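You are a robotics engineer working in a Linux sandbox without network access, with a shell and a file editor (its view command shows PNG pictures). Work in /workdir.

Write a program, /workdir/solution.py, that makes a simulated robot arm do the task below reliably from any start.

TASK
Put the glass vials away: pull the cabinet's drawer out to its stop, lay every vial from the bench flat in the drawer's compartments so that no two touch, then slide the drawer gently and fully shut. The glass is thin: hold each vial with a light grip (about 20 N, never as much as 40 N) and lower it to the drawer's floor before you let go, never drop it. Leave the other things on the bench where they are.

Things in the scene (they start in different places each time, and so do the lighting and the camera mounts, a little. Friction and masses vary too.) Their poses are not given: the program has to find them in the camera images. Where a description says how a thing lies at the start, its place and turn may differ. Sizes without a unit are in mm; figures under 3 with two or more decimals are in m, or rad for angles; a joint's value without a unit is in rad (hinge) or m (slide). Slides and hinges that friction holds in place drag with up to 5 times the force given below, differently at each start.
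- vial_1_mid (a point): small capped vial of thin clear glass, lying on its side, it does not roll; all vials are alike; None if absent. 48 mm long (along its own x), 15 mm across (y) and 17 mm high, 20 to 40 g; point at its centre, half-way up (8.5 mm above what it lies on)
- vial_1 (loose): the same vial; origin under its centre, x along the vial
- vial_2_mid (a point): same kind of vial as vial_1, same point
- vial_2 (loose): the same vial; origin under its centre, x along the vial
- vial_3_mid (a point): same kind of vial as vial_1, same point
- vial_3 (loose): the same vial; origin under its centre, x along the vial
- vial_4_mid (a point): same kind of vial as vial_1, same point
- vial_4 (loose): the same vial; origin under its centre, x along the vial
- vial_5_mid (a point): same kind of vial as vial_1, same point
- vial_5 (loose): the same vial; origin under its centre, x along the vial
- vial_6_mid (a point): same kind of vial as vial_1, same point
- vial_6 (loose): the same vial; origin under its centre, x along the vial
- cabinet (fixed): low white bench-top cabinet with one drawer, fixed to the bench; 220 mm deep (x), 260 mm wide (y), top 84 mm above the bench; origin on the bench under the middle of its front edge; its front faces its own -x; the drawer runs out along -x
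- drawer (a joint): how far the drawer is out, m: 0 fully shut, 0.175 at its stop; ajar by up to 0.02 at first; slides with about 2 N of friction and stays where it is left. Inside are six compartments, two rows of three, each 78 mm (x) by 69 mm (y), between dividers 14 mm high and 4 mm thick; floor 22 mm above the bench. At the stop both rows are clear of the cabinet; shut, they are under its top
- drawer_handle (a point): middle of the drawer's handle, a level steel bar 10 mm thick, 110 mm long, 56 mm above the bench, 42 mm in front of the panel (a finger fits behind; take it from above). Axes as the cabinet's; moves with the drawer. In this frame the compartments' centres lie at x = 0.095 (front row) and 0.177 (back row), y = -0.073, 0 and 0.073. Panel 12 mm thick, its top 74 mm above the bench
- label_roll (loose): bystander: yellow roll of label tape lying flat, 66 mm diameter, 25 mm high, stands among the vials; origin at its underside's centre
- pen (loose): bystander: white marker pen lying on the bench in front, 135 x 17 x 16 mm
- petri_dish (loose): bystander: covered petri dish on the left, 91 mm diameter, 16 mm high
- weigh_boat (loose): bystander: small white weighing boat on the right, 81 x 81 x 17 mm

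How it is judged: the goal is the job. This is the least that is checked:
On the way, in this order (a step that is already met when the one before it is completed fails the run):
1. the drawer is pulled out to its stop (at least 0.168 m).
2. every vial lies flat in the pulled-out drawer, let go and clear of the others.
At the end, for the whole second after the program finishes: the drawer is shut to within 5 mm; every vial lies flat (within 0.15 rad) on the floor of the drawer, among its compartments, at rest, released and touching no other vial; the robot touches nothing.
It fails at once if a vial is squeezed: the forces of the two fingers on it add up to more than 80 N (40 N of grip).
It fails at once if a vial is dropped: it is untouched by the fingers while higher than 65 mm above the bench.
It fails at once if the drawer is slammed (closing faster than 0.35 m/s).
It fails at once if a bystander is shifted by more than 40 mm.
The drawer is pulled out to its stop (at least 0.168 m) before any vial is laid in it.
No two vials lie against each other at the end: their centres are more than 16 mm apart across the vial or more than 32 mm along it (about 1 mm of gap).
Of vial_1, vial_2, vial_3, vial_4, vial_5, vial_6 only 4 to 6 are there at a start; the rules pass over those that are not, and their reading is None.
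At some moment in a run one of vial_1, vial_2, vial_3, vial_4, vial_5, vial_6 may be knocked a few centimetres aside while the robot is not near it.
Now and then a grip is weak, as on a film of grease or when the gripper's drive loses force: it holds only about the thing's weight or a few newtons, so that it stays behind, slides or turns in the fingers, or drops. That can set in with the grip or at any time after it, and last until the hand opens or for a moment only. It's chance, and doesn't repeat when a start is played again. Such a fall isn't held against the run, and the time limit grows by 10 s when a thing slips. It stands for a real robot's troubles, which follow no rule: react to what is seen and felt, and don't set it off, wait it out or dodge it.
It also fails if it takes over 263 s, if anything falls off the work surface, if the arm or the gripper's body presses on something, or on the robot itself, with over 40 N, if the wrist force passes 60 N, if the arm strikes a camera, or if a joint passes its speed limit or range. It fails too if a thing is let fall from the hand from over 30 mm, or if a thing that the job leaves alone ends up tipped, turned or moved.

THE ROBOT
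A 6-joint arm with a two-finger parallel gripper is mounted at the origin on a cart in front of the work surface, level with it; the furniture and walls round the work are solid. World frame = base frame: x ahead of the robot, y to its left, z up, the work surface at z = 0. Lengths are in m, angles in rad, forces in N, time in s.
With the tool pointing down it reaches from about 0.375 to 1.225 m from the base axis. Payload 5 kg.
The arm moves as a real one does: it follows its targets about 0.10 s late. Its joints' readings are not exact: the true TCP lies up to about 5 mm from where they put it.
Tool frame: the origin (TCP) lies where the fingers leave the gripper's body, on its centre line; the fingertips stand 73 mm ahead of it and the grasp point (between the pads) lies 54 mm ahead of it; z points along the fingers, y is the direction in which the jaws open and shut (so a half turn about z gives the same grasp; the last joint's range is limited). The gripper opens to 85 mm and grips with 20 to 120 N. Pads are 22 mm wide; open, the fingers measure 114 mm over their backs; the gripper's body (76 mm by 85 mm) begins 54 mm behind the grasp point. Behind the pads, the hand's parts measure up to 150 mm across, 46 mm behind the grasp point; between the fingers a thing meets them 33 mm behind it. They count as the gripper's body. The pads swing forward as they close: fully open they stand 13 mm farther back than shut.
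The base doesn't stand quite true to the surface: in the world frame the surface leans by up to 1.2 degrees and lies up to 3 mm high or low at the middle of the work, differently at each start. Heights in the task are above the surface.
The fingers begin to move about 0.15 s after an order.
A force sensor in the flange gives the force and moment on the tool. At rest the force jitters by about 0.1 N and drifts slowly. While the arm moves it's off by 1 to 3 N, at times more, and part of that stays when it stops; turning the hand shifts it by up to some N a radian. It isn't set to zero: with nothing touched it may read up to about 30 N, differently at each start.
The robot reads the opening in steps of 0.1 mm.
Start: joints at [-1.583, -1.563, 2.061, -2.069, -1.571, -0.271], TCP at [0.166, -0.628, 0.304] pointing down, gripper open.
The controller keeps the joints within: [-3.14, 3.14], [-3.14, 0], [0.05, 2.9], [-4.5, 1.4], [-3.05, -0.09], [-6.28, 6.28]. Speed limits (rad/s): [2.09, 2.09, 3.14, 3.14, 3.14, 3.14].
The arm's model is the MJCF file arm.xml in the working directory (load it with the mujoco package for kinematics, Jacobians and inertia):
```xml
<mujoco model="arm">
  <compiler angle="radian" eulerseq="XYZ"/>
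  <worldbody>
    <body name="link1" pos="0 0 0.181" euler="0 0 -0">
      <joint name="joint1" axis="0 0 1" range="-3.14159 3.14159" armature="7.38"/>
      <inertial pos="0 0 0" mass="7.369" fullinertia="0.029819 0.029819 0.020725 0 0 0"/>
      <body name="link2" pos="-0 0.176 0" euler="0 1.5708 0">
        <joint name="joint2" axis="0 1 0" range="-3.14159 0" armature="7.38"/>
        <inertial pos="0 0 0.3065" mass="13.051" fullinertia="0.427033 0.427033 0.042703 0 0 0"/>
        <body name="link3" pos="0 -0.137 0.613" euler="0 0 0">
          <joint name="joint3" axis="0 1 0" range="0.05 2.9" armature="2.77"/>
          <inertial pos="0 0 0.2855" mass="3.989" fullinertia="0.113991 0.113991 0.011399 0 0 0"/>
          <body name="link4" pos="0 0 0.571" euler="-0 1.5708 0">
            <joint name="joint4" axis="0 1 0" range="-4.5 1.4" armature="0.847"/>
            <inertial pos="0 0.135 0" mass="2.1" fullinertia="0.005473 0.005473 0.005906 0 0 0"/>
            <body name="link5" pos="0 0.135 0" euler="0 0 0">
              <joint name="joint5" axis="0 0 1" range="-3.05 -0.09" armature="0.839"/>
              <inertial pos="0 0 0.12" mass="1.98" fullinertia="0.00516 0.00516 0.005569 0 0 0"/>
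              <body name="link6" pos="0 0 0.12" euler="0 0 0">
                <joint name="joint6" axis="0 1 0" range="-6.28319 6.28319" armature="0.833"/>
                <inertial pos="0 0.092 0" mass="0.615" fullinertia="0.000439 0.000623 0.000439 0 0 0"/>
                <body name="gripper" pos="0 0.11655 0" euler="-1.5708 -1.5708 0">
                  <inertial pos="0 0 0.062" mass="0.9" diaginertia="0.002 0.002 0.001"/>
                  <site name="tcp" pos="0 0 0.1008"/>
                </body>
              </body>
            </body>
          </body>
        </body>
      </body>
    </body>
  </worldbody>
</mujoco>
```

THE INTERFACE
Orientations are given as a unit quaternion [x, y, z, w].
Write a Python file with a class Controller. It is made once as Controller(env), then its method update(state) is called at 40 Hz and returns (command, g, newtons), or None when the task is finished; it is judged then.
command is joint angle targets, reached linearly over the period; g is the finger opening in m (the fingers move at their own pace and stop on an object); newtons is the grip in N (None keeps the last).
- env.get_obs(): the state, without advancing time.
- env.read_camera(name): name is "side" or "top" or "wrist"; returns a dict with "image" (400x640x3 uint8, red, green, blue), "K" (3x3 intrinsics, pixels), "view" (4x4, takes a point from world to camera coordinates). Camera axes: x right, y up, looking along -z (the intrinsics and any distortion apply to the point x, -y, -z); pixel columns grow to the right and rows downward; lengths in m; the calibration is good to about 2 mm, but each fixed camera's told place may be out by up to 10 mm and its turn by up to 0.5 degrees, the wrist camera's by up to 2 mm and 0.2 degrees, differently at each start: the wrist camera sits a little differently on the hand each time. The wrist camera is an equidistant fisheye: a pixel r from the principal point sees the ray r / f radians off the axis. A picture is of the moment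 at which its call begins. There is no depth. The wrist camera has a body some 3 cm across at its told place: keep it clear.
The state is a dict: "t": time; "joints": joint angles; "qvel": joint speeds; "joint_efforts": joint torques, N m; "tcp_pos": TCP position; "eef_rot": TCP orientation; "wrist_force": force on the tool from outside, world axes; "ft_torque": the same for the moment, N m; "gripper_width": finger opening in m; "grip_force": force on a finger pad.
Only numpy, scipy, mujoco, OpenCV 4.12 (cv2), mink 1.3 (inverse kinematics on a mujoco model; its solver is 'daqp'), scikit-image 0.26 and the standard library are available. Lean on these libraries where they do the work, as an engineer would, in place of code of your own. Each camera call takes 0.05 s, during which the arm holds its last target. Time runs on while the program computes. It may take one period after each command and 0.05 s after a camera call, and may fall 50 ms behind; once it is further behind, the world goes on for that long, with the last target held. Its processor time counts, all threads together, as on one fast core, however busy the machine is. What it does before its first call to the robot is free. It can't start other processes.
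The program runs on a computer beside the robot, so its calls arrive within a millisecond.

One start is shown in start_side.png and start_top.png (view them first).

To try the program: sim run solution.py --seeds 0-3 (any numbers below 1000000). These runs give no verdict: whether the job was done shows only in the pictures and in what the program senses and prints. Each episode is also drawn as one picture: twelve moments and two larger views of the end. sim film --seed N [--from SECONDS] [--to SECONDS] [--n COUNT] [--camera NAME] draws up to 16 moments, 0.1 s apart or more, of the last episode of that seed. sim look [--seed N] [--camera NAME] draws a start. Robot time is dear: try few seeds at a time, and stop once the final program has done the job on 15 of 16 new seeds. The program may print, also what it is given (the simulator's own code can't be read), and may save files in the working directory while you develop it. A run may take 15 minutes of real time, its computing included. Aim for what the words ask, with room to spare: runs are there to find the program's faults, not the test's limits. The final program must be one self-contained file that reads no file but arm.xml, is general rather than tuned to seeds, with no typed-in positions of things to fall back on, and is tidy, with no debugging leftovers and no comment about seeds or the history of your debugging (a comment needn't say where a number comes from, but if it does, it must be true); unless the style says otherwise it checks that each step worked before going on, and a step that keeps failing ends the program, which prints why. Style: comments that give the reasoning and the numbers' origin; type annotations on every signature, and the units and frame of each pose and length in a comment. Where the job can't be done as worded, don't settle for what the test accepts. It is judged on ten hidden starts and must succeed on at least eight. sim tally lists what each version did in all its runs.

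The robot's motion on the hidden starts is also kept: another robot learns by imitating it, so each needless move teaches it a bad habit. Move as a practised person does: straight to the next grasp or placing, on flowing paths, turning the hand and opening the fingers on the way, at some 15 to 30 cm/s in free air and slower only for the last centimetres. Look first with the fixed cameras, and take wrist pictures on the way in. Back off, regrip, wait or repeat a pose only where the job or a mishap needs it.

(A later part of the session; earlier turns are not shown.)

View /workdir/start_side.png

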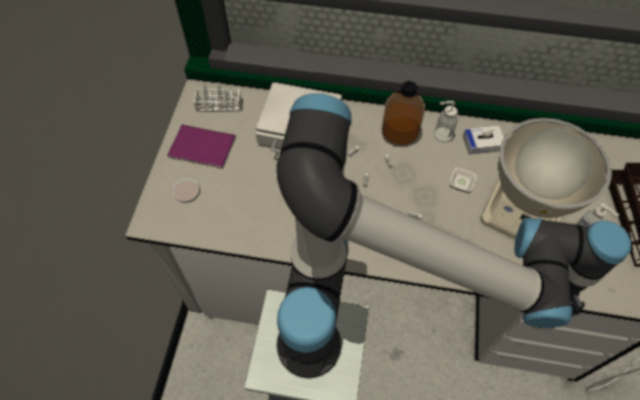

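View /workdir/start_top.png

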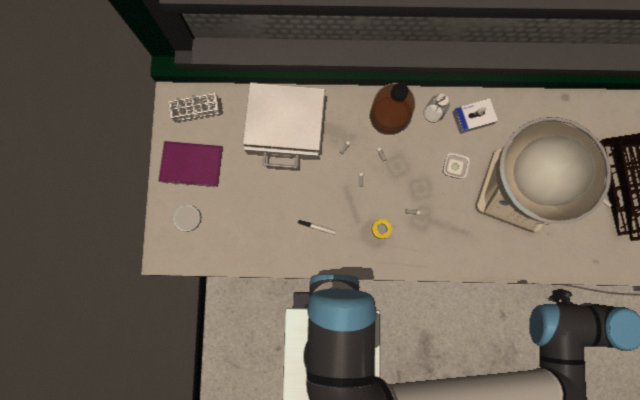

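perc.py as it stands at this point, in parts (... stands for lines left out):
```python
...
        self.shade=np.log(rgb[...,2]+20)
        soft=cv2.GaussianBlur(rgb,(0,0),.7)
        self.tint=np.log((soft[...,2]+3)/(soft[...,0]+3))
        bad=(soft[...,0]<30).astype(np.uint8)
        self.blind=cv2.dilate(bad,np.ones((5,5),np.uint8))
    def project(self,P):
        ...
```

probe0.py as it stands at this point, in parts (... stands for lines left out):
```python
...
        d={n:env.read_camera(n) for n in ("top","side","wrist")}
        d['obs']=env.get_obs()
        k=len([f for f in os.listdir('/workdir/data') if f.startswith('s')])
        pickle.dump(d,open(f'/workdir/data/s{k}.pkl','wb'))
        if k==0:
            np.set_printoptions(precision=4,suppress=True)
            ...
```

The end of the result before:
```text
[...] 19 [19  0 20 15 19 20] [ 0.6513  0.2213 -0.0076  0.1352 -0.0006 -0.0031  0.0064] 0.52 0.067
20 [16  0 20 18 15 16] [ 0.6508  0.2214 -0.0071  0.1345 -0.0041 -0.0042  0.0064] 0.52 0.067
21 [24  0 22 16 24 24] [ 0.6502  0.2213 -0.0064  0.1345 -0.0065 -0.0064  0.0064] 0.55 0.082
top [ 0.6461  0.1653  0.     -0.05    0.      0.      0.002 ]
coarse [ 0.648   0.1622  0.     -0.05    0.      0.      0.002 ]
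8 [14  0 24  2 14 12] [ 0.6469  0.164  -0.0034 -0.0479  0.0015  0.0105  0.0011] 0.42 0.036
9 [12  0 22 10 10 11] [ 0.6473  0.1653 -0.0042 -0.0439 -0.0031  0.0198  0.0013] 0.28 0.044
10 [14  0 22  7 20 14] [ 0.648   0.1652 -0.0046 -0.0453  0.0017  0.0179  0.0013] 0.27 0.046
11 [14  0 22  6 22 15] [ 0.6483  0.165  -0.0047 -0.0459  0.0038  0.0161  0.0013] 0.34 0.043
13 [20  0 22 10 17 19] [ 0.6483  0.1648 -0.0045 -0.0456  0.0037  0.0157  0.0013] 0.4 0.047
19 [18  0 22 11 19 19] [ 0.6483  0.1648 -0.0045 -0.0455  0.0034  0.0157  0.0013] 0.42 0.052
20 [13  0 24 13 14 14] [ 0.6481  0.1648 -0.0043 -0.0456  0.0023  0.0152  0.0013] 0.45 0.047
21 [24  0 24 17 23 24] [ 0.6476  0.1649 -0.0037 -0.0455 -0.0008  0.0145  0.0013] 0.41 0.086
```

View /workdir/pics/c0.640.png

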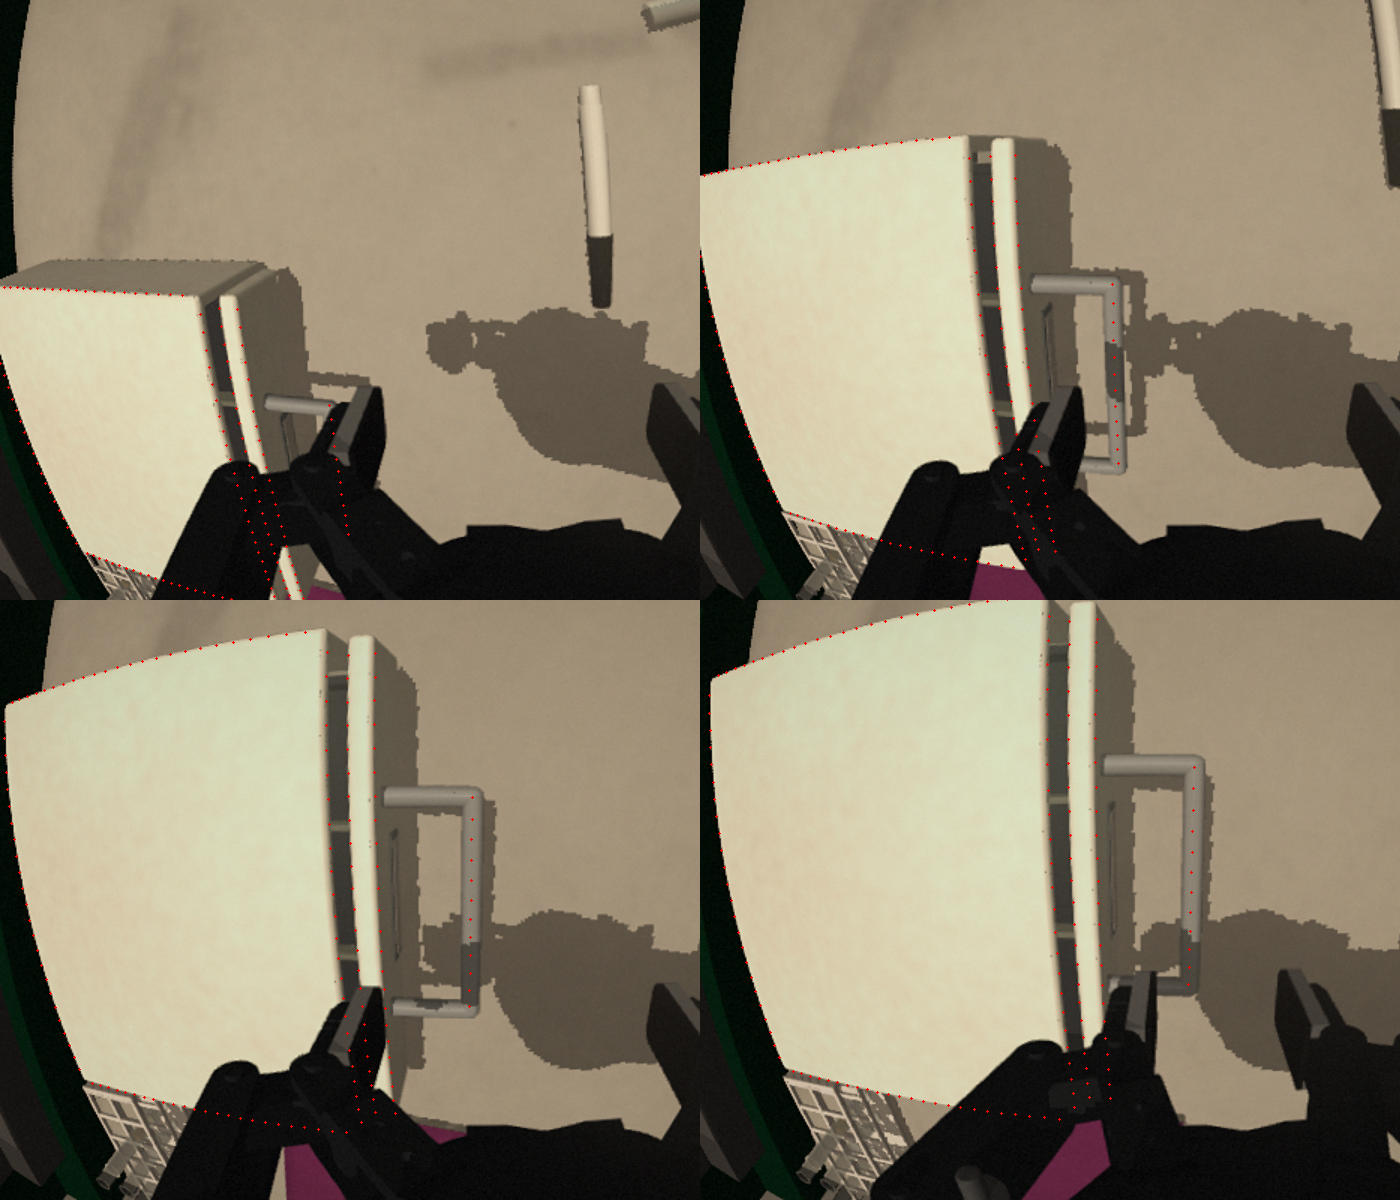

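```bash
cd /workdir; python - <<'E'
s=open('perc.py').read()
s=s.replace("bad=(soft[...,0]<30).astype(np.uint8)","bad=(soft[...,0]<30).astype(np.uint8); bad[:235]=0")
s+='''
CELL=.002
def bar_kernels():
    g=np.arange(-19,20)*CELL; X,Y=np.meshgrid(g,g,indexing='ij'); out=[]
    for a in np.arange(12)*np.pi/12:
        u=X*np.cos(a)+Y*np.sin(a); v=-X*np.sin(a)+Y*np.cos(a)
        out.append((a,))
    return out
def rectify(shot,layer,centre,yaw,half,cell,zf,outside=0):
    u,v=[np.arange(-round(h/cell),round(h/cell)+1)*cell for h in half]
    xy=centre+u[:,None,None]*unit(yaw)+v[None,:,None]*unit(yaw+np.pi/2)
    uv=shot.project(np.dstack([xy,zf(xy)]))
    return shot.sample(layer,uv,outside),xy,shot.sample(shot.blind,uv,1)>0
def find_bars(shot,layer,centre,half,zf,floor):
    im,xy,blind=rectify(shot,layer,centre,0,(half,half),CELL,zf)
    im[blind]=np.median(im[~blind]) if (~blind).any() else 0
    n=im.shape[0];c=(n-1)/2;best=np.full(im.shape,-1,'f4');ang=np.zeros(im.shape)
    for a in np.arange(12)*np.pi/12:
        M=cv2.getRotationMatrix2D((c,c),-np.degrees(a),1)
        r=cv2.warpAffine(im,M,(n,n),borderMode=cv2.BORDER_REPLICATE)
        b=cv2.blur(r,(5,9))
        sh=lambda i,j:np.roll(b,(i,j),(0,1))
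        inside=np.minimum(np.minimum(sh(6,0),sh(-6,0)),b)
        ring=np.max([sh(i,j) for i,j in ((6,8),(-6,8),(6,-8),(-6,-8),(19,0),(-19,0))],0)
        s=cv2.warpAffine(inside-ring,M,(n,n),flags=cv2.INTER_LINEAR|cv2.WARP_INVERSE_MAP)
        ang[s>best]=a;best=np.maximum(best,s)
    best[blind]=0
    pk=(best==cv2.dilate(best,np.ones((13,13),'u1')))&(best>floor)
    return [(xy[i,j],ang[i,j],best[i,j]) for i,j in zip(*np.nonzero(pk))]
def refine(shot,layer,c,a,zf):
    for it in range(3):
        im,xy,blind=rectify(shot,layer,c,a,(.036,.018),.001,zf)
        core=np.median(im[20:-20,14:-14]); rim=np.ones(im.shape,bool);rim[4:-4,4:-4]=0;rim&=~blind
        if not rim.any(): return None
        bg=np.median(im[rim])
        w=np.clip(((im-bg)/(core-bg)-.25)/.3,0,1)*~blind
        _,lab=cv2.connectedComponents((w>0).astype('u1'),connectivity=4)
        w=w*(lab==lab[36,18])
        if w.sum()<100: return None
        c=np.tensordot(w,xy,2)/w.sum();d=(xy-c).reshape(-1,2)
        ev,V=np.linalg.eigh((d*w.reshape(-1,1)).T@d/w.sum());a=np.arctan2(V[1,1],V[0,1])%np.pi
    cut=(cv2.dilate((w>0).astype('u1'),np.ones((3,3),'u1'))>0)&blind
    return c,a,np.sqrt(12*ev[::-1]),core-bg,cut.any()
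'''
open('perc.py','w').write(s)
E
cat > t2.py <<'E'
import pickle,time
from perc import *
np.set_printoptions(precision=4,suppress=True,linewidth=200)
zf=lambda xy:0*xy[...,0]+.0085
for k in range(8):
    s=Shot(pickle.load(open(f'data/s{k}.pkl','rb'))['top'],False);t=time.time()
    B=find_bars(s,s.tint,np.array([.55,-.12]),.42,zf,.012);print(k,time.time()-t)
    for c,a,sc in sorted(B,key=lambda b:-b[2]):
        if .3<c[0]<.78 and c[1]>-.5: print('  ',c,round(sc,3),refine(s,s.tint,c,a,zf))
E
python t2.py | sed 's/np.float..//g;s/array//g'
cat > t3.py <<'E'
import pickle,time
from perc import *
np.set_printoptions(precision=4,suppress=True,linewidth=200)
zf=lambda xy:0*xy[...,0]+.0085
for nm in ('0.640','0.646'):
    log,pics=pickle.load(open(f'data/p1_{nm}.pkl','rb'))
    s=Shot(pics[0],False)
    V=[c for c,a,sc in find_bars(s,s.tint,np.array([.52,-.22]),.26,zf,.025)]
    S={i:Shot(pics[i],True) for i in (4,5,6,7,20,21,22,23,24,27,28)}
    for v in V:
        print(v);rays=[]
        for i,s in S.items():
            t=time.time();B=[b for b in find_bars(s,s.tint,v,.08,zf,.015) if np.linalg.norm(b[0]-v)<.03]
            for b in B:
                r=refine(s,s.tint,b[0],b[1],zf)
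                if r:
                    k=(s.eye[:2]-r[0])/(s.eye[2]-.0085)
                    print('   ',i,r[0],round(r[1],2),r[2],round(float(b[2]),3),r[4],k,round(time.time()-t,3))
                    if not r[4] and np.linalg.norm(k)<1.0: rays.append((r[0],k))
        if len(rays)>1:
            A=np.vstack([np.c_[np.eye(2),-k] for c,k in rays]);b=np.concatenate([c for c,k in rays]);x=np.linalg.lstsq(A,b)[0]
            print('  =>',x,np.abs(A@x-b).max().round(4))
E
python t3.py
```

```text
0 0.21535158157348633
   [ 0.438 -0.268] 0.212 (([ 0.4389, -0.2688]), (0.2786687938412227), ([0.0296, 0.0285]), (0.49996856), np.False_)
   [ 0.54  -0.338] 0.082 (([ 0.5435, -0.337 ]), (3.139706615963059), ([0.0481, 0.0147]), (0.09263803), np.False_)
   [ 0.538 -0.146] 0.074 (([ 0.5388, -0.1461]), (0.5115861445515542), ([0.0479, 0.0142]), (0.085204944), np.False_)
   [ 0.624 -0.158] 0.067 (([ 0.6234, -0.159 ]), (0.8015956121216206), ([0.0482, 0.0145]), (0.0787112), np.False_)
   [ 0.446 -0.046] 0.062 (([ 0.4462, -0.0475]), (0.8260181372195566), ([0.0487, 0.014 ]), (0.0715666), np.False_)
   [ 0.354 -0.302] 0.057 (([ 0.3516, -0.299 ]), (2.284635899621265), ([0.0492, 0.0147]), (0.06873074), np.False_)
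   [0.618 0.052] 0.04 (([0.6219, 0.0515]), (1.7427869376549252), ([0.0679, 0.0257]), (0.052573815), np.False_)
   [0.622 0.098] 0.035 (([0.622 , 0.0967]), (1.4613610423808905), ([0.0719, 0.0135]), (0.06659998), np.False_)
   [0.628 0.13 ] 0.035 (([0.631 , 0.1276]), (1.1442652624399652), ([0.0684, 0.0278]), (0.03979619), np.False_)
   [ 0.648 -0.388] 0.026 (([ 0.6481, -0.3943]), (0.43370439384103543), ([0.0643, 0.0295]), (0.019588023), np.False_)
   [0.446 0.072] 0.024 (([0.4473, 0.0665]), (1.8675503447721453), ([0.0669, 0.0152]), (0.035847336), np.False_)
   [ 0.676 -0.004] 0.021 (([ 0.6742, -0.002 ]), (1.320900037713939), ([0.0674, 0.0287]), (0.021777064), np.False_)
   [0.46  0.022] 0.019 (([0.4557, 0.0378]), (1.841004174889851), ([0.0718, 0.0147]), (0.029113203), np.False_)
   [ 0.678 -0.404] 0.012 (([ 0.6785, -0.4171]), (1.8319289416483928), ([0.0655, 0.0324]), (0.021517038), np.False_)
1 0.17508745193481445
   [ 0.392 -0.15 ] 0.162 (([ 0.3922, -0.15  ]), (2.0083719706087155), ([0.0301, 0.0299]), (0.5427086), np.False_)
   [ 0.528 -0.006] 0.04 (([ 0.5334, -0.0085]), (1.8854617553017627), ([0.0707, 0.0258]), (0.045774892), np.False_)
   [0.526 0.062] 0.038 (([0.5307, 0.0659]), (1.3146988608694592), ([0.0682, 0.0263]), (0.04368396), np.False_)
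   [ 0.394 -0.274] 0.038 (([ 0.3965, -0.276 ]), (2.334246745758949), ([0.0511, 0.0162]), (0.047096357), np.False_)
   [0.55  0.084] 0.037 (([0.5451, 0.0803]), (0.23895086421434186), ([0.0674, 0.0256]), (0.04834491), np.False_)
   [ 0.588 -0.216] 0.037 (([ 0.588, -0.216]), (2.6336377154955937), ([0.0508, 0.0177]), (0.044035792), np.False_)
   [0.528 0.014] 0.037 (([0.5278, 0.0124]), (1.6241281128130853), ([0.073 , 0.0139]), (0.061796814), np.False_)
   [ 0.508 -0.364] 0.035 (([ 0.5059, -0.3613]), (2.0293730452557748), ([0.0533, 0.0163]), (0.0427946), np.False_)
   [ 0.588 -0.366] 0.034 (([ 0.5901, -0.3665]), (2.8281566201683876), ([0.05 , 0.017]), (0.04080528), np.False_)
   [ 0.552 -0.028] 0.033 (([ 0.5506, -0.0242]), (2.900214289955323), ([0.0719, 0.0276]), (0.044016585), np.False_)
   [0.334 0.034] 0.02 (([0.3415, 0.0199]), (2.047105046271974), ([0.0692, 0.0158]), (0.03102094), np.True_)
   [ 0.716 -0.278] 0.02 (([ 0.7143, -0.2833]), (0.3259388455149015), ([0.0577, 0.0285]), (0.0204058), np.False_)
   [ 0.354 -0.006] 0.017 (([0.3495, 0.004 ]), (2.037512598950795), ([0.07  , 0.0152]), (0.029601023), np.False_)
   [0.348 0.008] 0.016 (([0.3474, 0.0081]), (2.0397792861934976), ([0.0741, 0.0157]), (0.029564992), np.False_)
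   [ 0.706 -0.312] 0.012 None
2 0.21552324295043945
   [ 0.396 -0.248] 0.166 (([ 0.3943, -0.2482]), (0.7044791828783921), ([0.0293, 0.0287]), (0.48313558), np.False_)
   [ 0.52  -0.296] 0.06 (([ 0.5206, -0.2955]), (0.9490673194492536), ([0.0494, 0.0162]), (0.073893815), np.False_)
   [ 0.42  -0.098] 0.06 (([ 0.421 , -0.0975]), (0.5839730696946548), ([0.0511, 0.0152]), (0.069696784), np.False_)
   [0.596 0.196] 0.057 (([0.6006, 0.1945]), (2.0848134143838846), ([0.0665, 0.0291]), (0.069211096), np.False_)
   [ 0.608 -0.09 ] 0.054 (([ 0.6075, -0.0911]), (0.6266861858273964), ([0.0504, 0.0157]), (0.06729862), np.False_)
   [ 0.62 -0.27] 0.05 (([ 0.6203, -0.2698]), (0.2717516466168193), ([0.0504, 0.0163]), (0.06661263), np.False_)
   [ 0.526 -0.202] 0.049 (([ 0.5293, -0.2032]), (0.12211858572216405), ([0.0498, 0.0153]), (0.061225653), np.False_)
   [ 0.444 -0.368] 0.048 (([ 0.4456, -0.3663]), (1.1802730710070914), ([0.0508, 0.0169]), (0.057709605), np.False_)
   [0.586 0.274] 0.046 (([0.5892, 0.2752]), (1.3634006926654807), ([0.0661, 0.0286]), (0.06754699), np.False_)
   [0.59  0.222] 0.04 (([0.5907, 0.2203]), (1.7142268345900815), ([0.0745, 0.0139]), (0.09690398), np.False_)
   [0.588 0.242] 0.038 (([0.5877, 0.2419]), (1.7018256290653624), ([0.0731, 0.0132]), (0.092027724), np.False_)
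   [ 0.66  -0.346] 0.037 (([ 0.6548, -0.3509]), (2.980495874963352), ([0.0569, 0.0286]), (0.04062155), np.False_)
   [ 0.648 -0.384] 0.035 (([ 0.6487, -0.3784]), (2.7869232951828966), ([0.0576, 0.0299]), (0.041445464), np.False_)
   [ 0.634 -0.366] 0.032 None
   [0.454 0.03 ] 0.027 (([0.4555, 0.0241]), (1.8590345300965478), ([0.0692, 0.0142]), (0.043251097), np.False_)
   [0.64 0.25] 0.027 (([0.6428, 0.2443]), (1.7087756107146386), ([0.0702, 0.0147]), (0.04252781), np.False_)
   [0.638 0.264] 0.026 (([0.6412, 0.2546]), (1.732814102603855), ([0.0676, 0.0144]), (0.050365493), np.False_)
   [ 0.672 -0.37 ] 0.024 None
   [0.634 0.286] 0.022 (([0.6375, 0.285 ]), (1.6992794164080314), ([0.0773, 0.0145]), (0.02992919), np.False_)
   [0.438 0.08 ] 0.016 None
   [ 0.514 -0.494] 0.016 (([ 0.5235, -0.4948]), (3.0354864192831768), ([0.0657, 0.0157]), (0.028013468), np.False_)
3 0.19727349281311035
   [ 0.508 -0.276] 0.148 (([ 0.5086, -0.2767]), (1.8185280201550302), ([0.031, 0.03 ]), (0.6088859), np.False_)
   [0.694 0.226] 0.059 (([0.6932, 0.2249]), (1.4392680567743759), ([0.0712, 0.0148]), (0.09503922), np.False_)
   [0.622 0.196] 0.055 (([0.6255, 0.1944]), (1.132028877086691), ([0.0681, 0.027 ]), (0.06907967), np.False_)
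   [0.612 0.116] 0.052 (([0.6154, 0.1192]), (1.7295788975445685), ([0.0682, 0.0269]), (0.07050896), np.False_)
   [0.684 0.148] 0.048 (([0.6833, 0.1462]), (1.432946188903692), ([0.0653, 0.0149]), (0.08588977), np.False_)
   [0.672 0.068] 0.046 (([0.673 , 0.0673]), (1.4434702972307527), ([0.0726, 0.0156]), (0.0808298), np.False_)
   [ 0.432 -0.136] 0.041 (([ 0.4322, -0.1354]), (1.327777882230914), ([0.049 , 0.0163]), (0.048728526), np.False_)
   [ 0.476 -0.36 ] 0.038 (([ 0.4757, -0.3579]), (2.007236613541621), ([0.0506, 0.0175]), (0.04476197), np.False_)
   [0.676 0.086] 0.038 (([0.6735, 0.071 ]), (1.4428452011014798), ([0.0688, 0.0153]), (0.08400974), np.False_)
   [0.616 0.16 ] 0.036 (([0.6161, 0.1618]), (1.4389110552358815), ([0.0734, 0.0144]), (0.08789559), np.False_)
   [0.672 0.05 ] 0.035 (([0.6726, 0.0648]), (1.4463639573051799), ([0.0692, 0.0157]), (0.0813688), np.False_)
   [ 0.64 -0.15] 0.035 (([ 0.6417, -0.1535]), (1.7757266751202572), ([0.0518, 0.0171]), (0.04241143), np.False_)
   [ 0.542 -0.188] 0.035 (([ 0.5427, -0.1883]), (1.2752417579276865), ([0.0506, 0.016 ]), (0.038947746), np.False_)
   [ 0.546 -0.028] 0.034 (([ 0.5493, -0.029 ]), (2.581560717383531), ([0.0504, 0.0172]), (0.040974602), np.False_)
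   [ 0.648 -0.274] 0.033 (([ 0.6488, -0.2746]), (2.3868023979858983), ([0.0522, 0.0167]), (0.041774094), np.False_)
   [ 0.6   -0.354] 0.022 (([ 0.5983, -0.3585]), (0.6577690194337484), ([0.0656, 0.0296]), (0.023187831), np.False_)
   [ 0.43  -0.012] 0.019 (([ 0.4295, -0.0106]), (1.790891256343613), ([0.0719, 0.0152]), (0.03213644), np.False_)
   [0.688 0.184] 0.017 None
   [0.414 0.052] 0.017 (([0.421 , 0.0279]), (1.790097829385983), ([0.0715, 0.0136]), (0.03248614), np.False_)
   [0.42  0.026] 0.017 (([0.4235, 0.0167]), (1.7880572142507258), ([0.0714, 0.0143]), (0.03261341), np.False_)
4 0.20591497421264648
   [ 0.62 -0.22] 0.163 (([ 0.6216, -0.2184]), (0.43400870493225074), ([0.0485, 0.0152]), (0.19242325), np.False_)
   [ 0.662 -0.134] 0.157 (([ 0.6627, -0.1349]), (3.1348332735681526), ([0.0311, 0.0301]), (0.43095887), np.False_)
   [ 0.634 -0.286] 0.155 (([ 0.632 , -0.2885]), (1.0316766253587475), ([0.048 , 0.0147]), (0.18554918), np.False_)
   [ 0.526 -0.39 ] 0.146 (([ 0.5234, -0.3904]), (0.5278935326258667), ([0.0479, 0.015 ]), (0.17211142), np.False_)
   [ 0.574 -0.188] 0.146 (([ 0.5741, -0.1867]), (0.3799176451407913), ([0.0495, 0.0146]), (0.18024877), np.False_)
   [ 0.492 -0.218] 0.142 (([ 0.4892, -0.2175]), (2.7788240318897834), ([0.0482, 0.014 ]), (0.17697099), np.False_)
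   [ 0.616 -0.388] 0.119 None
   [ 0.61  -0.414] 0.118 (([ 0.6115, -0.4053]), (2.085491010270105), ([0.066 , 0.0321]), (0.19440618), np.False_)
   [ 0.64  -0.396] 0.115 (([ 0.6313, -0.3933]), (2.1375113364508556), ([0.0676, 0.0326]), (0.16910614), np.False_)
   [0.41 0.03] 0.11 (([0.41  , 0.0285]), (1.6787124202936892), ([0.0715, 0.0135]), (0.22339499), np.False_)
   [ 0.634 -0.42 ] 0.103 None
   [0.412 0.014] 0.101 (([0.4113, 0.0172]), (1.6835079624043707), ([0.0722, 0.0137]), (0.21226999), np.False_)
   [0.6   0.136] 0.089 (([0.6024, 0.1389]), (1.7674457110857755), ([0.0684, 0.0238]), (0.12145816), np.False_)
   [ 0.648 -0.444] 0.052 (([ 0.6442, -0.4399]), (0.5099222176935836), ([0.0795, 0.0186]), (0.115696535), np.False_)
   [ 0.662 -0.432] 0.05 None
   [0.676 0.066] 0.017 (([0.6789, 0.0748]), (1.608973893349563), ([0.0674, 0.0285]), (0.02803626), np.False_)
5 0.21916699409484863
   [ 0.418 -0.108] 0.112 (([ 0.4173, -0.1086]), (1.9595166409251574), ([0.0305, 0.0301]), (0.35273296), np.False_)
   [ 0.678 -0.24 ] 0.079 (([ 0.6769, -0.2392]), (1.781120969019927), ([0.0509, 0.016 ]), (0.091924556), np.False_)
   [ 0.402 -0.386] 0.077 (([ 0.4022, -0.387 ]), (1.451674199365933), ([0.0509, 0.0149]), (0.090119064), np.False_)
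   [ 0.592 -0.096] 0.076 (([ 0.589, -0.094]), (2.9436025618567414), ([0.0503, 0.0152]), (0.09028056), np.False_)
   [ 0.538 -0.2  ] 0.073 (([ 0.539 , -0.1983]), (0.9700769826001061), ([0.0497, 0.0154]), (0.0890162), np.False_)
   [0.41 0.02] 0.069 (([0.416 , 0.0072]), (2.0060157815517687), ([0.069 , 0.0137]), (0.13607521), np.False_)
   [ 0.422 -0.006] 0.068 (([ 0.4209, -0.0034]), (2.0060043384180184), ([0.0723, 0.0137]), (0.13286301), np.False_)
   [ 0.612 -0.366] 0.068 (([ 0.6043, -0.3653]), (2.339866261550109), ([0.0678, 0.0321]), (0.07795969), np.False_)
   [ 0.584 -0.388] 0.066 (([ 0.5856, -0.3785]), (2.091441024379277), ([0.0678, 0.0319]), (0.090670936), np.False_)
   [ 0.608 -0.394] 0.065 None
   [0.632 0.092] 0.053 (([0.6352, 0.0913]), (1.2977506184360927), ([0.0669, 0.0252]), (0.0718742), np.False_)
   [0.63  0.076] 0.051 (([0.6335, 0.0865]), (1.4091520735780787), ([0.0734, 0.0208]), (0.083780006), np.False_)
   [0.636 0.006] 0.042 None
   [0.63 0.02] 0.036 (([0.635 , 0.0138]), (1.8600453702499737), ([0.0665, 0.027 ]), (0.05601406), np.False_)
   [0.686 0.14 ] 0.031 (([0.6936, 0.1354]), (1.5591324405074538), ([0.0654, 0.0306]), (0.04270304), np.False_)
   [0.686 0.044] 0.028 (([0.6933, 0.0525]), (1.437422331688741), ([0.0636, 0.0311]), (0.04207975), np.False_)
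   [ 0.684 -0.038] 0.025 (([ 0.6916, -0.0296]), (1.4639095083879086), ([0.0677, 0.0291]), (0.042488866), np.False_)
   [ 0.612 -0.424] 0.015 (([ 0.6158, -0.406 ]), (0.5906570910976634), ([0.0606, 0.008 ]), (-0.005160168), np.False_)
6 0.1952958106994629
   [ 0.554 -0.238] 0.158 (([ 0.5545, -0.2385]), (1.866846467446082), ([0.0307, 0.0301]), (0.44401973), np.False_)
   [ 0.646 -0.226] 0.135 (([ 0.6464, -0.2256]), (2.630528067528394), ([0.0491, 0.0148]), (0.15937907), np.False_)
   [ 0.42  -0.168] 0.133 (([ 0.4174, -0.169 ]), (0.5098101786826228), ([0.0486, 0.0148]), (0.15813705), np.False_)
   [ 0.472 -0.232] 0.127 (([ 0.4701, -0.2319]), (2.5883874960909434), ([0.0493, 0.0145]), (0.1476556), np.False_)
   [ 0.54  -0.068] 0.126 (([ 0.5404, -0.0687]), (0.843847415322261), ([0.049 , 0.0145]), (0.15175283), np.False_)
   [ 0.546 -0.39 ] 0.125 (([ 0.5459, -0.3914]), (1.553294644251033), ([0.0486, 0.0151]), (0.1512773), np.False_)
   [0.4 0.1] 0.116 (([0.4002, 0.0897]), (1.5177192301240974), ([0.0678, 0.0135]), (0.20380135), np.False_)
   [ 0.63 -0.39] 0.098 (([ 0.6358, -0.3842]), (1.6343596168322903), ([0.0661, 0.0317]), (0.11797528), np.False_)
   [ 0.666 -0.39 ] 0.096 (([ 0.6603, -0.3824]), (1.5743848435773535), ([0.0697, 0.0324]), (0.14061578), np.False_)
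   [ 0.65 -0.37] 0.096 None
   [ 0.648 -0.408] 0.095 (([ 0.6435, -0.4018]), (0.0539915171876868), ([0.0683, 0.0319]), (0.14802349), np.False_)
   [0.398 0.054] 0.091 (([0.3991, 0.0683]), (1.5221949138526187), ([0.0722, 0.0134]), (0.18232974), np.False_)
   [0.574 0.21 ] 0.058 None
   [0.626 0.264] 0.057 (([0.6318, 0.2433]), (1.653041313727567), ([0.0689, 0.0298]), (0.05632814), np.False_)
   [0.612 0.116] 0.054 (([0.6132, 0.118 ]), (1.4817957842019815), ([0.072 , 0.0177]), (0.12521403), np.False_)
   [0.564 0.16 ] 0.053 (([0.5636, 0.1605]), (1.4621904767442833), ([0.0723, 0.0123]), (0.10238907), np.False_)
   [0.562 0.126] 0.053 (([0.5652, 0.1248]), (1.7665873922292552), ([0.0668, 0.0275]), (0.06368902), np.False_)
   [0.616 0.166] 0.052 (([0.619 , 0.1608]), (1.4925942262030716), ([0.0679, 0.0211]), (0.13140818), np.False_)
   [0.604 0.054] 0.05 (([0.6139, 0.0718]), (1.2895462565208766), ([0.0654, 0.0322]), (0.060564555), np.False_)
   [0.566 0.176] 0.049 (([0.5656, 0.1774]), (1.4603693636260286), ([0.0738, 0.0132]), (0.09394011), np.False_)
   [0.622 0.218] 0.042 (([0.6261, 0.2161]), (1.4770123962035828), ([0.0673, 0.024 ]), (0.082607605), np.False_)
   [0.626 0.246] 0.036 (([0.6291, 0.2344]), (1.5630749344983057), ([0.0723, 0.0267]), (0.080923475), np.False_)
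   [0.616 0.144] 0.032 (([0.6174, 0.1495]), (1.4118583831907434), ([0.0743, 0.0201]), (0.116003335), np.False_)
   [ 0.68  -0.426] 0.032 (([ 0.6659, -0.4162]), (0.384051053513482), ([0.0588, 0.017 ]), (-0.0030122548), np.False_)
   [0.62 0.19] 0.031 (([0.6213, 0.1839]), (1.4617483266263822), ([0.0758, 0.0207]), (0.11089123), np.False_)
   [ 0.642 -0.434] 0.017 (([ 0.6565, -0.4202]), (0.15149609198979208), ([0.0605, 0.009 ]), (-0.0009770542), np.False_)
7 0.2013072967529297
   [ 0.644 -0.156] 0.161 (([ 0.6446, -0.1544]), (2.8176341142766397), ([0.0309, 0.0304]), (0.56796473), np.False_)
   [ 0.45  -0.062] 0.107 (([ 0.4501, -0.0619]), (0.051684457021978325), ([0.0469, 0.0137]), (0.12241709), np.False_)
   [ 0.64  -0.244] 0.104 (([ 0.6406, -0.2435]), (0.5083321564902206), ([0.0482, 0.0147]), (0.123976246), np.False_)
   [ 0.38  -0.236] 0.101 (([ 0.3822, -0.2349]), (0.3036289085210484), ([0.0482, 0.0142]), (0.11692049), np.False_)
   [ 0.402 -0.408] 0.099 (([ 0.4011, -0.4078]), (0.304801583120077), ([0.0485, 0.0147]), (0.114344604), np.False_)
   [ 0.502 -0.16 ] 0.097 (([ 0.5024, -0.1607]), (2.9572322975108842), ([0.0479, 0.0136]), (0.118531495), np.False_)
   [ 0.532 -0.244] 0.095 (([ 0.5316, -0.2456]), (0.9400946476859778), ([0.0486, 0.0142]), (0.11830105), np.False_)
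   [ 0.638 -0.388] 0.078 None
   [ 0.614 -0.402] 0.077 None
   [ 0.624 -0.422] 0.073 (([ 0.6243, -0.4153]), (2.59922964092619), ([0.0652, 0.032 ]), (0.094701394), np.False_)
   [ 0.65  -0.412] 0.066 (([ 0.6462, -0.4045]), (1.328473270084695), ([0.0686, 0.0321]), (0.085218005), np.False_)
   [ 0.368 -0.036] 0.064 (([ 0.3654, -0.0469]), (1.3425781207822547), ([0.0678, 0.0129]), (0.1007487), np.True_)
< truncated lines 151-202 >
...e [-0.6928 -0.6058] 0.015
    5 [ 0.5263 -0.3105] 0.88 [0.0526 0.0154] 0.053 False [-0.5412 -0.2477] 0.016
    6 [ 0.5271 -0.3115] 0.9 [0.049  0.0167] 0.048 False [-0.3587  0.1897] 0.014
    22 [ 0.5235 -0.3157] 0.94 [0.0567 0.0156] 0.048 False [0.3883 0.9656] 0.013
    23 [ 0.5221 -0.316 ] 0.9 [0.0521 0.0146] 0.052 False [0.36   0.7003] 0.011
    24 [ 0.5217 -0.3158] 0.89 [0.051  0.0144] 0.053 False [0.3384 0.5904] 0.017
    27 [ 0.5216 -0.3159] 0.89 [0.0516 0.0145] 0.054 False [0.3622 0.6277] 0.014
    28 [ 0.5212 -0.3165] 0.9 [0.0519 0.0146] 0.053 False [0.4229 0.7335] 0.012
  => [ 0.5237 -0.312   0.0056] 0.0015
[ 0.526 -0.204]
    4 [ 0.5367 -0.2152] 0.17 [0.054  0.0173] 0.054 False [-0.7225 -0.8781] 0.016
    5 [ 0.5378 -0.2165] 0.12 [0.0509 0.0151] 0.053 False [-0.576  -0.5332] 0.016
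    6 [ 0.5388 -0.2184] 0.11 [0.0494 0.0132] 0.049 False [-0.3961 -0.1084] 0.013
    21 [ 0.5211 -0.2207] 0.86 [0.0283 0.0145] 0.016 True [0.3935 0.9215] 0.013
    22 [ 0.534  -0.2203] 0.12 [0.0502 0.0161] 0.046 False [0.3442 0.5629] 0.016
    23 [ 0.533  -0.2197] 0.11 [0.05   0.0141] 0.045 False [0.3121 0.278 ] 0.015
    24 [ 0.5326 -0.2193] 0.1 [0.0499 0.0143] 0.044 False [0.2901 0.161 ] 0.015
    27 [ 0.533  -0.2192] 0.1 [0.0487 0.0143] 0.046 False [0.3078 0.1659] 0.022
    28 [ 0.5341 -0.2191] 0.1 [0.0468 0.0145] 0.045 False [0.3511 0.1926] 0.016
  => [ 0.5352 -0.2184  0.0048] 0.0017
[ 0.606 -0.092]
    4 [ 0.6149 -0.1036] 0.68 [0.0557 0.0137] 0.05 False [-0.9496 -1.2027] 0.016
    5 [ 0.6147 -0.105 ] 0.66 [0.0542 0.0138] 0.05 False [-0.8096 -0.872 ] 0.017
    6 [ 0.6152 -0.1059] 0.65 [0.0516 0.0138] 0.052 False [-0.6405 -0.4683] 0.017
    7 [ 0.6159 -0.1072] 0.64 [0.0501 0.0141] 0.05 False [-0.4574 -0.0268] 0.015
    22 [ 0.6131 -0.1078] 0.64 [0.0493 0.0135] 0.05 False [0.0101 0.0882] 0.017
    23 [ 0.6123 -0.1069] 0.64 [0.0496 0.0138] 0.053 False [-0.0352 -0.2164] 0.017
    24 [ 0.6118 -0.1067] 0.64 [0.0501 0.0138] 0.053 False [-0.0626 -0.3399] 0.014
    27 [ 0.6118 -0.1067] 0.64 [0.0502 0.0137] 0.051 False [-0.0687 -0.3718] 0.019
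    28 [ 0.612  -0.1064] 0.64 [0.0502 0.0143] 0.054 False [-0.0817 -0.4339] 0.019
  => [ 0.6123 -0.1079  0.0045] 0.0015
[ 0.62 -0.27]
    4 [ 0.6266 -0.2833] 0.36 [0.0536 0.0147] 0.056 False [-0.9836 -0.6801] 0.021
    5 [ 0.6258 -0.2838] 0.32 [0.0546 0.014 ] 0.057 False [-0.8435 -0.3287] 0.019
    6 [ 0.6267 -0.2844] 0.3 [0.051  0.0152] 0.053 False [-0.6776  0.103 ] 0.021
    22 [ 0.6168 -0.2868] 0.55 [0.0354 0.0205] 0.033 True [-0.0056  0.8437] 0.018
    23 [ 0.6236 -0.2856] 0.32 [0.048 0.017] 0.046 False [-0.0848  0.5669] 0.023
    24 [ 0.6234 -0.2858] 0.32 [0.0479 0.0157] 0.048 False [-0.1139  0.4568] 0.023
    27 [ 0.6235 -0.2857] 0.33 [0.0476 0.0161] 0.047 False [-0.1244  0.4836] 0.023
    28 [ 0.6235 -0.2854] 0.32 [0.0481 0.0169] 0.048 False [-0.1456  0.5612] 0.023
  => [ 0.6234 -0.2842  0.0031] 0.0013
[ 0.634 -0.366]
    23 [ 0.6514 -0.3632] 0.1 [0.0614 0.0322] 0.035 True [-0.2066  0.907 ] 0.016
    24 [ 0.6572 -0.363 ] 3.13 [0.0709 0.0315] 0.031 True [-0.2646  0.8004] 0.017
    27 [ 0.6561 -0.3629] 0.0 [0.069  0.0317] 0.033 True [-0.2805  0.8523] 0.015
[ 0.65  -0.384]
    4 [ 0.6507 -0.4054] 2.79 [0.0647 0.0295] 0.033 False [-1.0539 -0.3254] 0.022
    5 [ 0.6464 -0.4022] 2.64 [0.0585 0.0336] 0.025 False [-0.9061  0.031 ] 0.022
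    5 [ 0.6637 -0.37  ] 1.53 [0.0701 0.0329] 0.019 False [-0.9587 -0.0669] 0.028
    23 [ 0.6498 -0.388 ] 0.03 [0.0666 0.0323] 0.024 True [-0.1996  1.0156] 0.018
    23 [ 0.6514 -0.3632] 0.1 [0.0614 0.0322] 0.035 True [-0.2066  0.907 ] 0.025
    24 [ 0.6423 -0.372 ] 0.92 [0.0685 0.0334] 0.03 False [-0.1979  0.8407] 0.018
    24 [ 0.6486 -0.3893] 0.03 [0.067  0.0318] 0.025 False [-0.2259  0.9175] 0.025
    24 [ 0.6572 -0.363 ] 3.13 [0.0709 0.0315] 0.031 True [-0.2646  0.8004] 0.032
    27 [ 0.6487 -0.3886] 0.09 [0.0672 0.0325] 0.026 False [-0.2449  0.9752] 0.018
    27 [ 0.6561 -0.3629] 0.0 [0.069  0.0317] 0.033 True [-0.2805  0.8523] 0.024
    28 [ 0.6485 -0.3881] 0.17 [0.0674 0.0325] 0.024 False [-0.2845  1.1319] 0.018
  => [ 0.6481 -0.3818  0.0037] 0.0203
[ 0.658 -0.346]
    23 [ 0.6514 -0.3632] 0.1 [0.0614 0.0322] 0.035 True [-0.2066  0.907 ] 0.018
    24 [ 0.6572 -0.363 ] 3.13 [0.0709 0.0315] 0.031 True [-0.2646  0.8004] 0.02
    27 [ 0.6561 -0.3629] 0.0 [0.069  0.0317] 0.033 True [-0.2805  0.8523] 0.019
[ 0.78 -0.44]
    5 [ 0.7799 -0.4653] 2.3 [0.0444 0.0308] 0.022 True [-1.3117  0.2227] 0.019
    5 [ 0.7944 -0.4632] 1.87 [0.0323 0.0093] 0.038 False [-1.3556  0.2164] 0.025
[ 0.26  -0.074]
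    6 [ 0.2464 -0.0551] 2.12 [0.032  0.0172] 0.174 True [ 0.5245 -0.7372] 0.016
    20 [ 0.2521 -0.0894] 1.71 [0.071  0.0262] 0.106 True [1.3682 0.5071] 0.016
[0.268 0.   ]
[0.41  0.034]
    20 [0.4098 0.0055] 1.71 [0.0707 0.0083] 0.097 False [0.7588 0.1404] 0.018
    23 [0.4068 0.0422] 1.77 [0.0403 0.0095] 0.158 True [ 0.8678 -0.8988] 0.017
    24 [0.4084 0.0279] 1.7 [0.0687 0.0097] 0.092 True [ 0.8428 -0.9406] 0.018
    24 [0.4096 0.0189] 1.7 [0.0726 0.0095] 0.107 False [ 0.8374 -0.9003] 0.024
    27 [0.4088 0.0244] 1.7 [0.0729 0.0096] 0.105 True [ 0.9013 -0.9984] 0.018
    28 [0.4086 0.0243] 1.7 [0.073  0.0098] 0.103 False [ 1.0488 -1.1598] 0.021
[0.414 0.004]
    4 [ 0.4142 -0.0141] 1.6 [0.0267 0.0097] 0.095 True [-0.3716 -1.5028] 0.02
    6 [ 0.4126 -0.0034] 1.71 [0.0502 0.0091] 0.192 True [-0.0075 -0.9027] 0.018
    7 [ 0.4135 -0.0123] 1.75 [0.0245 0.0098] 0.086 False [ 0.2044 -0.4919] 0.018
    20 [0.4098 0.0055] 1.71 [0.0707 0.0083] 0.097 False [0.7588 0.1404] 0.019
    21 [ 0.4141 -0.0005] 1.76 [0.0656 0.0153] 0.015 True [ 0.813  -0.1329] 0.02
    24 [0.4096 0.0189] 1.7 [0.0726 0.0095] 0.108 False [ 0.8374 -0.9003] 0.018
    24 [0.4104 0.013 ] 1.7 [0.0692 0.0094] 0.099 False [ 0.8341 -0.8741] 0.025
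    27 [0.4088 0.0244] 1.7 [0.0729 0.0096] 0.105 True [ 0.9013 -0.9984] 0.018
    27 [0.4106 0.0109] 1.7 [0.0692 0.0093] 0.098 False [ 0.893  -0.9341] 0.024
    28 [0.4086 0.0243] 1.7 [0.073  0.0098] 0.103 False [ 1.0488 -1.1598] 0.02
    28 [0.4106 0.0095] 1.71 [0.0697 0.0095] 0.096 False [ 1.0377 -1.0778] 0.026
  => [ 0.4054 -0.0011 -0.0131] 0.0055
[ 0.49  -0.218]
    4 [ 0.4928 -0.2246] 2.86 [0.0349 0.0134] 0.123 True [-0.6002 -0.8907] 0.019
    5 [ 0.4871 -0.222 ] 2.81 [0.0478 0.0121] 0.155 False [-0.4318 -0.5866] 0.019
    6 [ 0.4877 -0.2218] 2.8 [0.0474 0.011 ] 0.175 False [-0.2479 -0.2036] 0.018
    7 [ 0.4886 -0.2219] 2.8 [0.0476 0.0104] 0.17 False [-0.0492  0.2155] 0.019
    21 [ 0.4893 -0.2225] 2.8 [0.0479 0.0106] 0.138 False [0.5107 0.7597] 0.02
    22 [ 0.4894 -0.2214] 2.8 [0.0476 0.0107] 0.134 False [0.534  0.4721] 0.017
    23 [ 0.4865 -0.2222] 3.07 [0.0576 0.0151] 0.039 True [0.5188 0.2601] 0.016
    23 [ 0.4871 -0.2222] 3.06 [0.056  0.0148] 0.111 True [0.5162 0.2602] 0.022
    24 [ 0.4885 -0.2202] 2.79 [0.0463 0.0106] 0.153 False [0.4863 0.1634] 0.016
    27 [ 0.4885 -0.22  ] 2.79 [0.0463 0.0106] 0.153 False [0.5204 0.1697] 0.015
    28 [ 0.4874 -0.2192] 2.82 [0.0447 0.0103] 0.139 True [0.6109 0.1932] 0.018
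  => [ 0.4883 -0.2215 -0.0008] 0.0015
[ 0.526 -0.39 ]
    4 [ 0.5204 -0.3974] 0.54 [0.0482 0.0105] 0.172 False [-0.6803 -0.3884] 0.018
    5 [ 0.5211 -0.3963] 0.53 [0.0477 0.0103] 0.163 False [-0.535  -0.0567] 0.019
    22 [ 0.5252 -0.3949] 0.53 [0.0469 0.0106] 0.135 False [0.383  1.2043] 0.018
    23 [ 0.5253 -0.3941] 0.53 [0.0467 0.0107] 0.134 False [0.3486 1.0135] 0.018
    24 [ 0.5253 -0.3938] 0.53 [0.0466 0.0106] 0.132 False [0.3227 0.9362] 0.018
    27 [ 0.5253 -0.3935] 0.52 [0.0465 0.0106] 0.131 False [0.3445 0.9985] 0.018
    28 [ 0.5253 -0.3932] 0.52 [0.0463 0.0104] 0.129 False [0.4002 1.1601] 0.019
  => [ 0.5233 -0.3964 -0.0035] 0.0009
[ 0.576 -0.186]
    4 [ 0.5727 -0.1919] 0.42 [0.0493 0.012 ] 0.161 False [-0.8323 -0.9859] 0.018
    5 [ 0.5728 -0.1918] 0.4 [0.0484 0.0113] 0.171 False [-0.6921 -0.6782] 0.019
    6 [ 0.5733 -0.1917] 0.39 [0.048  0.0108] 0.168 False [-0.5217 -0.2997] 0.019
    7 [ 0.574 -0.192] 0.38 [0.048  0.0104] 0.161 False [-0.3372  0.1146] 0.019
    22 [ 0.5746 -0.1919] 0.38 [0.0476 0.0106] 0.154 False [0.1748 0.3478] 0.018
    23 [ 0.5746 -0.1912] 0.39 [0.0473 0.0106] 0.163 False [0.1325 0.1241] 0.019
    24 [ 0.5745 -0.191 ] 0.39 [0.0475 0.0108] 0.163 False [0.1037 0.0335] 0.018
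    27 [ 0.5745 -0.1909] 0.39 [0.0475 0.0108] 0.164 False [0.1098 0.0306] 0.018
    28 [ 0.5745 -0.1908] 0.39 [0.0474 0.0107] 0.162 False [0.1268 0.0354] 0.021
  => [ 0.5742 -0.1914 -0.0012] 0.001
[ 0.608 -0.414]
    4 [ 0.5984 -0.4203] 1.94 [0.067  0.0298] 0.107 False [-0.9071 -0.3218] 0.018
    4 [ 0.6004 -0.4037] 0.92 [0.0582 0.0337] 0.106 False [-0.913  -0.3702] 0.024
    4 [ 0.6163 -0.4291] 0.79 [0.0583 0.0309] 0.103 False [-0.9592 -0.2963] 0.03
    5 [ 0.5987 -0.4165] 1.89 [0.0624 0.0305] 0.108 False [-0.7709  0.0045] 0.019
    5 [ 0.6017 -0.401 ] 0.86 [0.0603 0.0326] 0.111 False [-0.7798 -0.0424] 0.025
    5 [ 0.6161 -0.4242] 0.62 [0.0609 0.0314] 0.112 False [-0.8235  0.028 ] 0.032
    23 [ 0.6184 -0.4007] 2.37 [0.058  0.0307] 0.113 False [-0.0596  1.0423] 0.019
    24 [ 0.6163 -0.4366] 2.4 [0.0629 0.0324] 0.096 False [-0.0823  1.1264] 0.018
    27 [ 0.6158 -0.4353] 2.37 [0.0647 0.0326] 0.099 False [-0.088   1.1984] 0.019
    28 [ 0.5964 -0.4212] 1.96 [0.0767 0.0166] 0.096 True [0.0049 1.3153] 0.018
  => [ 0.5943 -0.4146  0.0104] 0.0132
[ 0.616 -0.388]
    4 [ 0.6004 -0.4037] 0.92 [0.0582 0.0337] 0.108 False [-0.913  -0.3702] 0.022
    5 [ 0.6017 -0.401 ] 0.86 [0.0603 0.0326] 0.114 False [-0.7798 -0.0424] 0.018
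    6 [ 0.628 -0.379] 0.13 [0.0564 0.0249] 0.108 True [-0.697   0.2995] 0.019
    23 [ 0.6184 -0.4007] 2.37 [0.058  0.0307] 0.105 False [-0.0596  1.0423] 0.018
    23 [ 0.6268 -0.3834] 0.33 [0.0645 0.0296] 0.137 False [-0.0961  0.9669] 0.024
    23 [ 0.6426 -0.3856] 2.45 [0.0571 0.032 ] 0.108 False [-0.1654  0.9762] 0.031
    24 [ 0.6258 -0.3835] 0.35 [0.0644 0.0294] 0.133 False [-0.1245  0.8901] 0.024
    24 [ 0.6415 -0.3856] 2.47 [0.0575 0.0329] 0.118 False [-0.1943  0.8997] 0.031
    27 [ 0.6261 -0.3831] 0.34 [0.0645 0.0297] 0.131 False [-0.1371  0.9489] 0.024
    27 [ 0.6418 -0.385 ] 2.47 [0.0569 0.0325] 0.108 False [-0.2119  0.9582] 0.031
    28 [ 0.6419 -0.3839] 2.49 [0.0557 0.0315] 0.103 False [-0.2478  1.1082] 0.034
  => [ 0.6334 -0.404  -0.0231] 0.0137
[ 0.62 -0.22]
    4 [ 0.6217 -0.2231] 0.42 [0.0477 0.012 ] 0.152 False [-0.9749 -0.8952] 0.018
    5 [ 0.6226 -0.2225] 0.42 [0.0466 0.0114] 0.167 False [-0.8435 -0.5849] 0.018
    6 [ 0.6234 -0.2221] 0.42 [0.0469 0.0107] 0.174 False [-0.6822 -0.2026] 0.018
    7 [ 0.6247 -0.222 ] 0.42 [0.0474 0.0107] 0.164 False [-0.5085  0.2156] 0.019
    22 [ 0.6261 -0.2217] 0.42 [0.0478 0.0107] 0.154 True [-0.0426  0.4734] 0.018
    23 [ 0.6259 -0.2211] 0.42 [0.0475 0.0106] 0.174 False [-0.0925  0.2553] 0.018
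    24 [ 0.6258 -0.2209] 0.42 [0.0472 0.0106] 0.177 False [-0.1245  0.1667] 0.018
    27 [ 0.6258 -0.2208] 0.42 [0.0471 0.0106] 0.174 False [-0.1357  0.1734] 0.019
    28 [ 0.6259 -0.2207] 0.42 [0.047  0.0107] 0.169 False [-0.1589  0.2013] 0.019
  => [ 0.6262 -0.2217 -0.0034] 0.001
[ 0.634 -0.286]
    4 [ 0.629  -0.2946] 1.03 [0.0496 0.0113] 0.149 False [-0.9959 -0.6873] 0.018
    5 [ 0.6296 -0.2939] 1.02 [0.0489 0.0115] 0.147 False [-0.8647 -0.3679] 0.018
    6 [ 0.6307 -0.2936] 1.02 [0.0481 0.0115] 0.149 False [-0.7055  0.0263] 0.018
    23 [ 0.6341 -0.2929] 1.04 [0.0465 0.0107] 0.164 False [-0.1281  0.5701] 0.019
    24 [ 0.6339 -0.2927] 1.04 [0.0467 0.0107] 0.165 False [-0.1605  0.4864] 0.018
    27 [ 0.6338 -0.2926] 1.04 [0.0465 0.0107] 0.161 False [-0.1739  0.5163] 0.018
    28 [ 0.6339 -0.2924] 1.03 [0.0464 0.0107] 0.154 False [-0.2031  0.5997] 0.017
  => [ 0.6339 -0.294  -0.0033] 0.0014
[ 0.638 -0.416]
    4 [ 0.6165 -0.4292] 0.8 [0.0585 0.0307] 0.097 False [-0.9596 -0.2961] 0.017
    4 [ 0.6615 -0.4089] 1.8 [0.0707 0.0229] 0.108 False [-1.0905 -0.3548] 0.029
    5 [ 0.6161 -0.4242] 0.62 [0.0609 0.0314] 0.109 False [-0.8235  0.028 ] 0.017
    23 [ 0.6184 -0.4007] 2.37 [0.058  0.0307] 0.104 False [-0.0596  1.0423] 0.019
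    24 [ 0.6415 -0.3856] 2.47 [0.0575 0.0329] 0.107 False [-0.1943  0.8997] 0.029
    28 [ 0.6614 -0.4309] 0.83 [0.0658 0.021 ] 0.129 True [-0.3559  1.3695] 0.032
  => [ 0.6506 -0.4248 -0.0429] 0.0008
[ 0.64  -0.396]
    4 [ 0.6442 -0.3834] 2.46 [0.069  0.0252] 0.093 False [-1.0402 -0.4291] 0.024
    4 [ 0.6615 -0.4089] 1.8 [0.0707 0.0229] 0.108 False [-1.0905 -0.3548] 0.03
    5 [ 0.641  -0.3828] 2.58 [0.0612 0.0276] 0.097 False [-0.8993 -0.0979] 0.03
    6 [ 0.6287 -0.3791] 0.09 [0.0572 0.0255] 0.109 True [-0.6992  0.2998] 0.018
    6 [ 0.6357 -0.3787] 2.94 [0.0514 0.0265] 0.058 True [-0.7214  0.2988] 0.024
    23 [ 0.6184 -0.4007] 2.37 [0.058  0.0307] 0.114 False [-0.0596  1.0423] 0.018
    23 [ 0.6268 -0.3834] 0.33 [0.0645 0.0296] 0.14 False [-0.0961  0.9669] 0.025
    23 [ 0.6426 -0.3856] 2.45 [0.0571 0.032 ] 0.113 False [-0.1654  0.9762] 0.034
    24 [ 0.626  -0.3835] 0.34 [0.0644 0.0297] 0.139 False [-0.1253  0.8903] 0.025
    24 [ 0.6415 -0.3856] 2.47 [0.0575 0.0329] 0.105 False [-0.1943  0.8997] 0.042
    27 [ 0.6261 -0.3831] 0.34 [0.0645 0.0297] 0.138 False [-0.1371  0.9489] 0.024
    27 [ 0.6418 -0.385 ] 2.47 [0.0569 0.0325] 0.108 False [-0.2119  0.9582] 0.035
    28 [ 0.6184 -0.3988] 2.46 [0.0561 0.0304] 0.089 False [-0.1169  1.1913] 0.018
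    28 [ 0.6419 -0.3839] 2.49 [0.0557 0.0315] 0.098 False [-0.2478  1.1082] 0.035
  => [ 0.6337 -0.38    0.0053] 0.0084
[ 0.646 -0.446]
    4 [ 0.6165 -0.4292] 0.8 [0.0585 0.0307] 0.098 False [-0.9596 -0.2961] 0.018
    4 [ 0.629  -0.4415] 0.32 [0.0656 0.0314] 0.051 False [-0.9959 -0.2602] 0.024
    5 [ 0.6161 -0.4242] 0.62 [0.0609 0.0314] 0.109 False [-0.8235  0.028 ] 0.018
    23 [ 0.6575 -0.4325] 0.78 [0.0664 0.0251] 0.12 False [-0.231   1.1817] 0.03
    24 [ 0.6576 -0.4307] 0.82 [0.0643 0.0253] 0.12 False [-0.2661  1.1003] 0.043
    27 [ 0.6395 -0.4453] 0.35 [0.0775 0.0184] 0.104 False [-0.2008  1.2463] 0.039
    27 [ 0.6578 -0.4307] 0.81 [0.0646 0.0248] 0.117 False [-0.2885  1.1763] 0.051
    28 [ 0.6612 -0.4323] 0.77 [0.0642 0.0168] 0.039 True [-0.355   1.3771] 0.031
    28 [ 0.6614 -0.4309] 0.83 [0.0658 0.021 ] 0.129 True [-0.3559  1.3695] 0.041
[ 0.662 -0.134]
    4 [ 0.6706 -0.1258] 1.64 [0.0355 0.0331] 0.314 False [-1.1169 -1.1781] 0.032
    5 [ 0.6697 -0.1289] 1.58 [0.0356 0.0334] 0.36 False [-0.9866 -0.8694] 0.028
    6 [ 0.6692 -0.1327] 1.35 [0.0358 0.0335] 0.317 False [-0.8286 -0.4886] 0.017
    7 [ 0.6685 -0.1373] 0.21 [0.0368 0.0339] 0.285 False [-0.6563 -0.0701] 0.014
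    22 [ 0.6649 -0.1387] 1.02 [0.0356 0.0335] 0.185 True [-0.2066  0.1233] 0.015
    23 [ 0.665  -0.1357] 1.35 [0.0359 0.0334] 0.131 True [-0.2639 -0.1189] 0.015
  => [ 0.6615 -0.1378  0.0099] 0.0005
[0.756 0.034]
[ 0.78  -0.456]
    4 [ 0.7639 -0.4678] 1.68 [0.04  0.033] 0.046 False [-1.3883 -0.1838] 0.014
    4 [ 0.7804 -0.4609] 1.71 [0.0313 0.0091] 0.067 True [-1.436  -0.2038] 0.018
    5 [ 0.7659 -0.4789] 1.88 [0.0643 0.0187] 0.034 False [-1.2788  0.1943] 0.016
```

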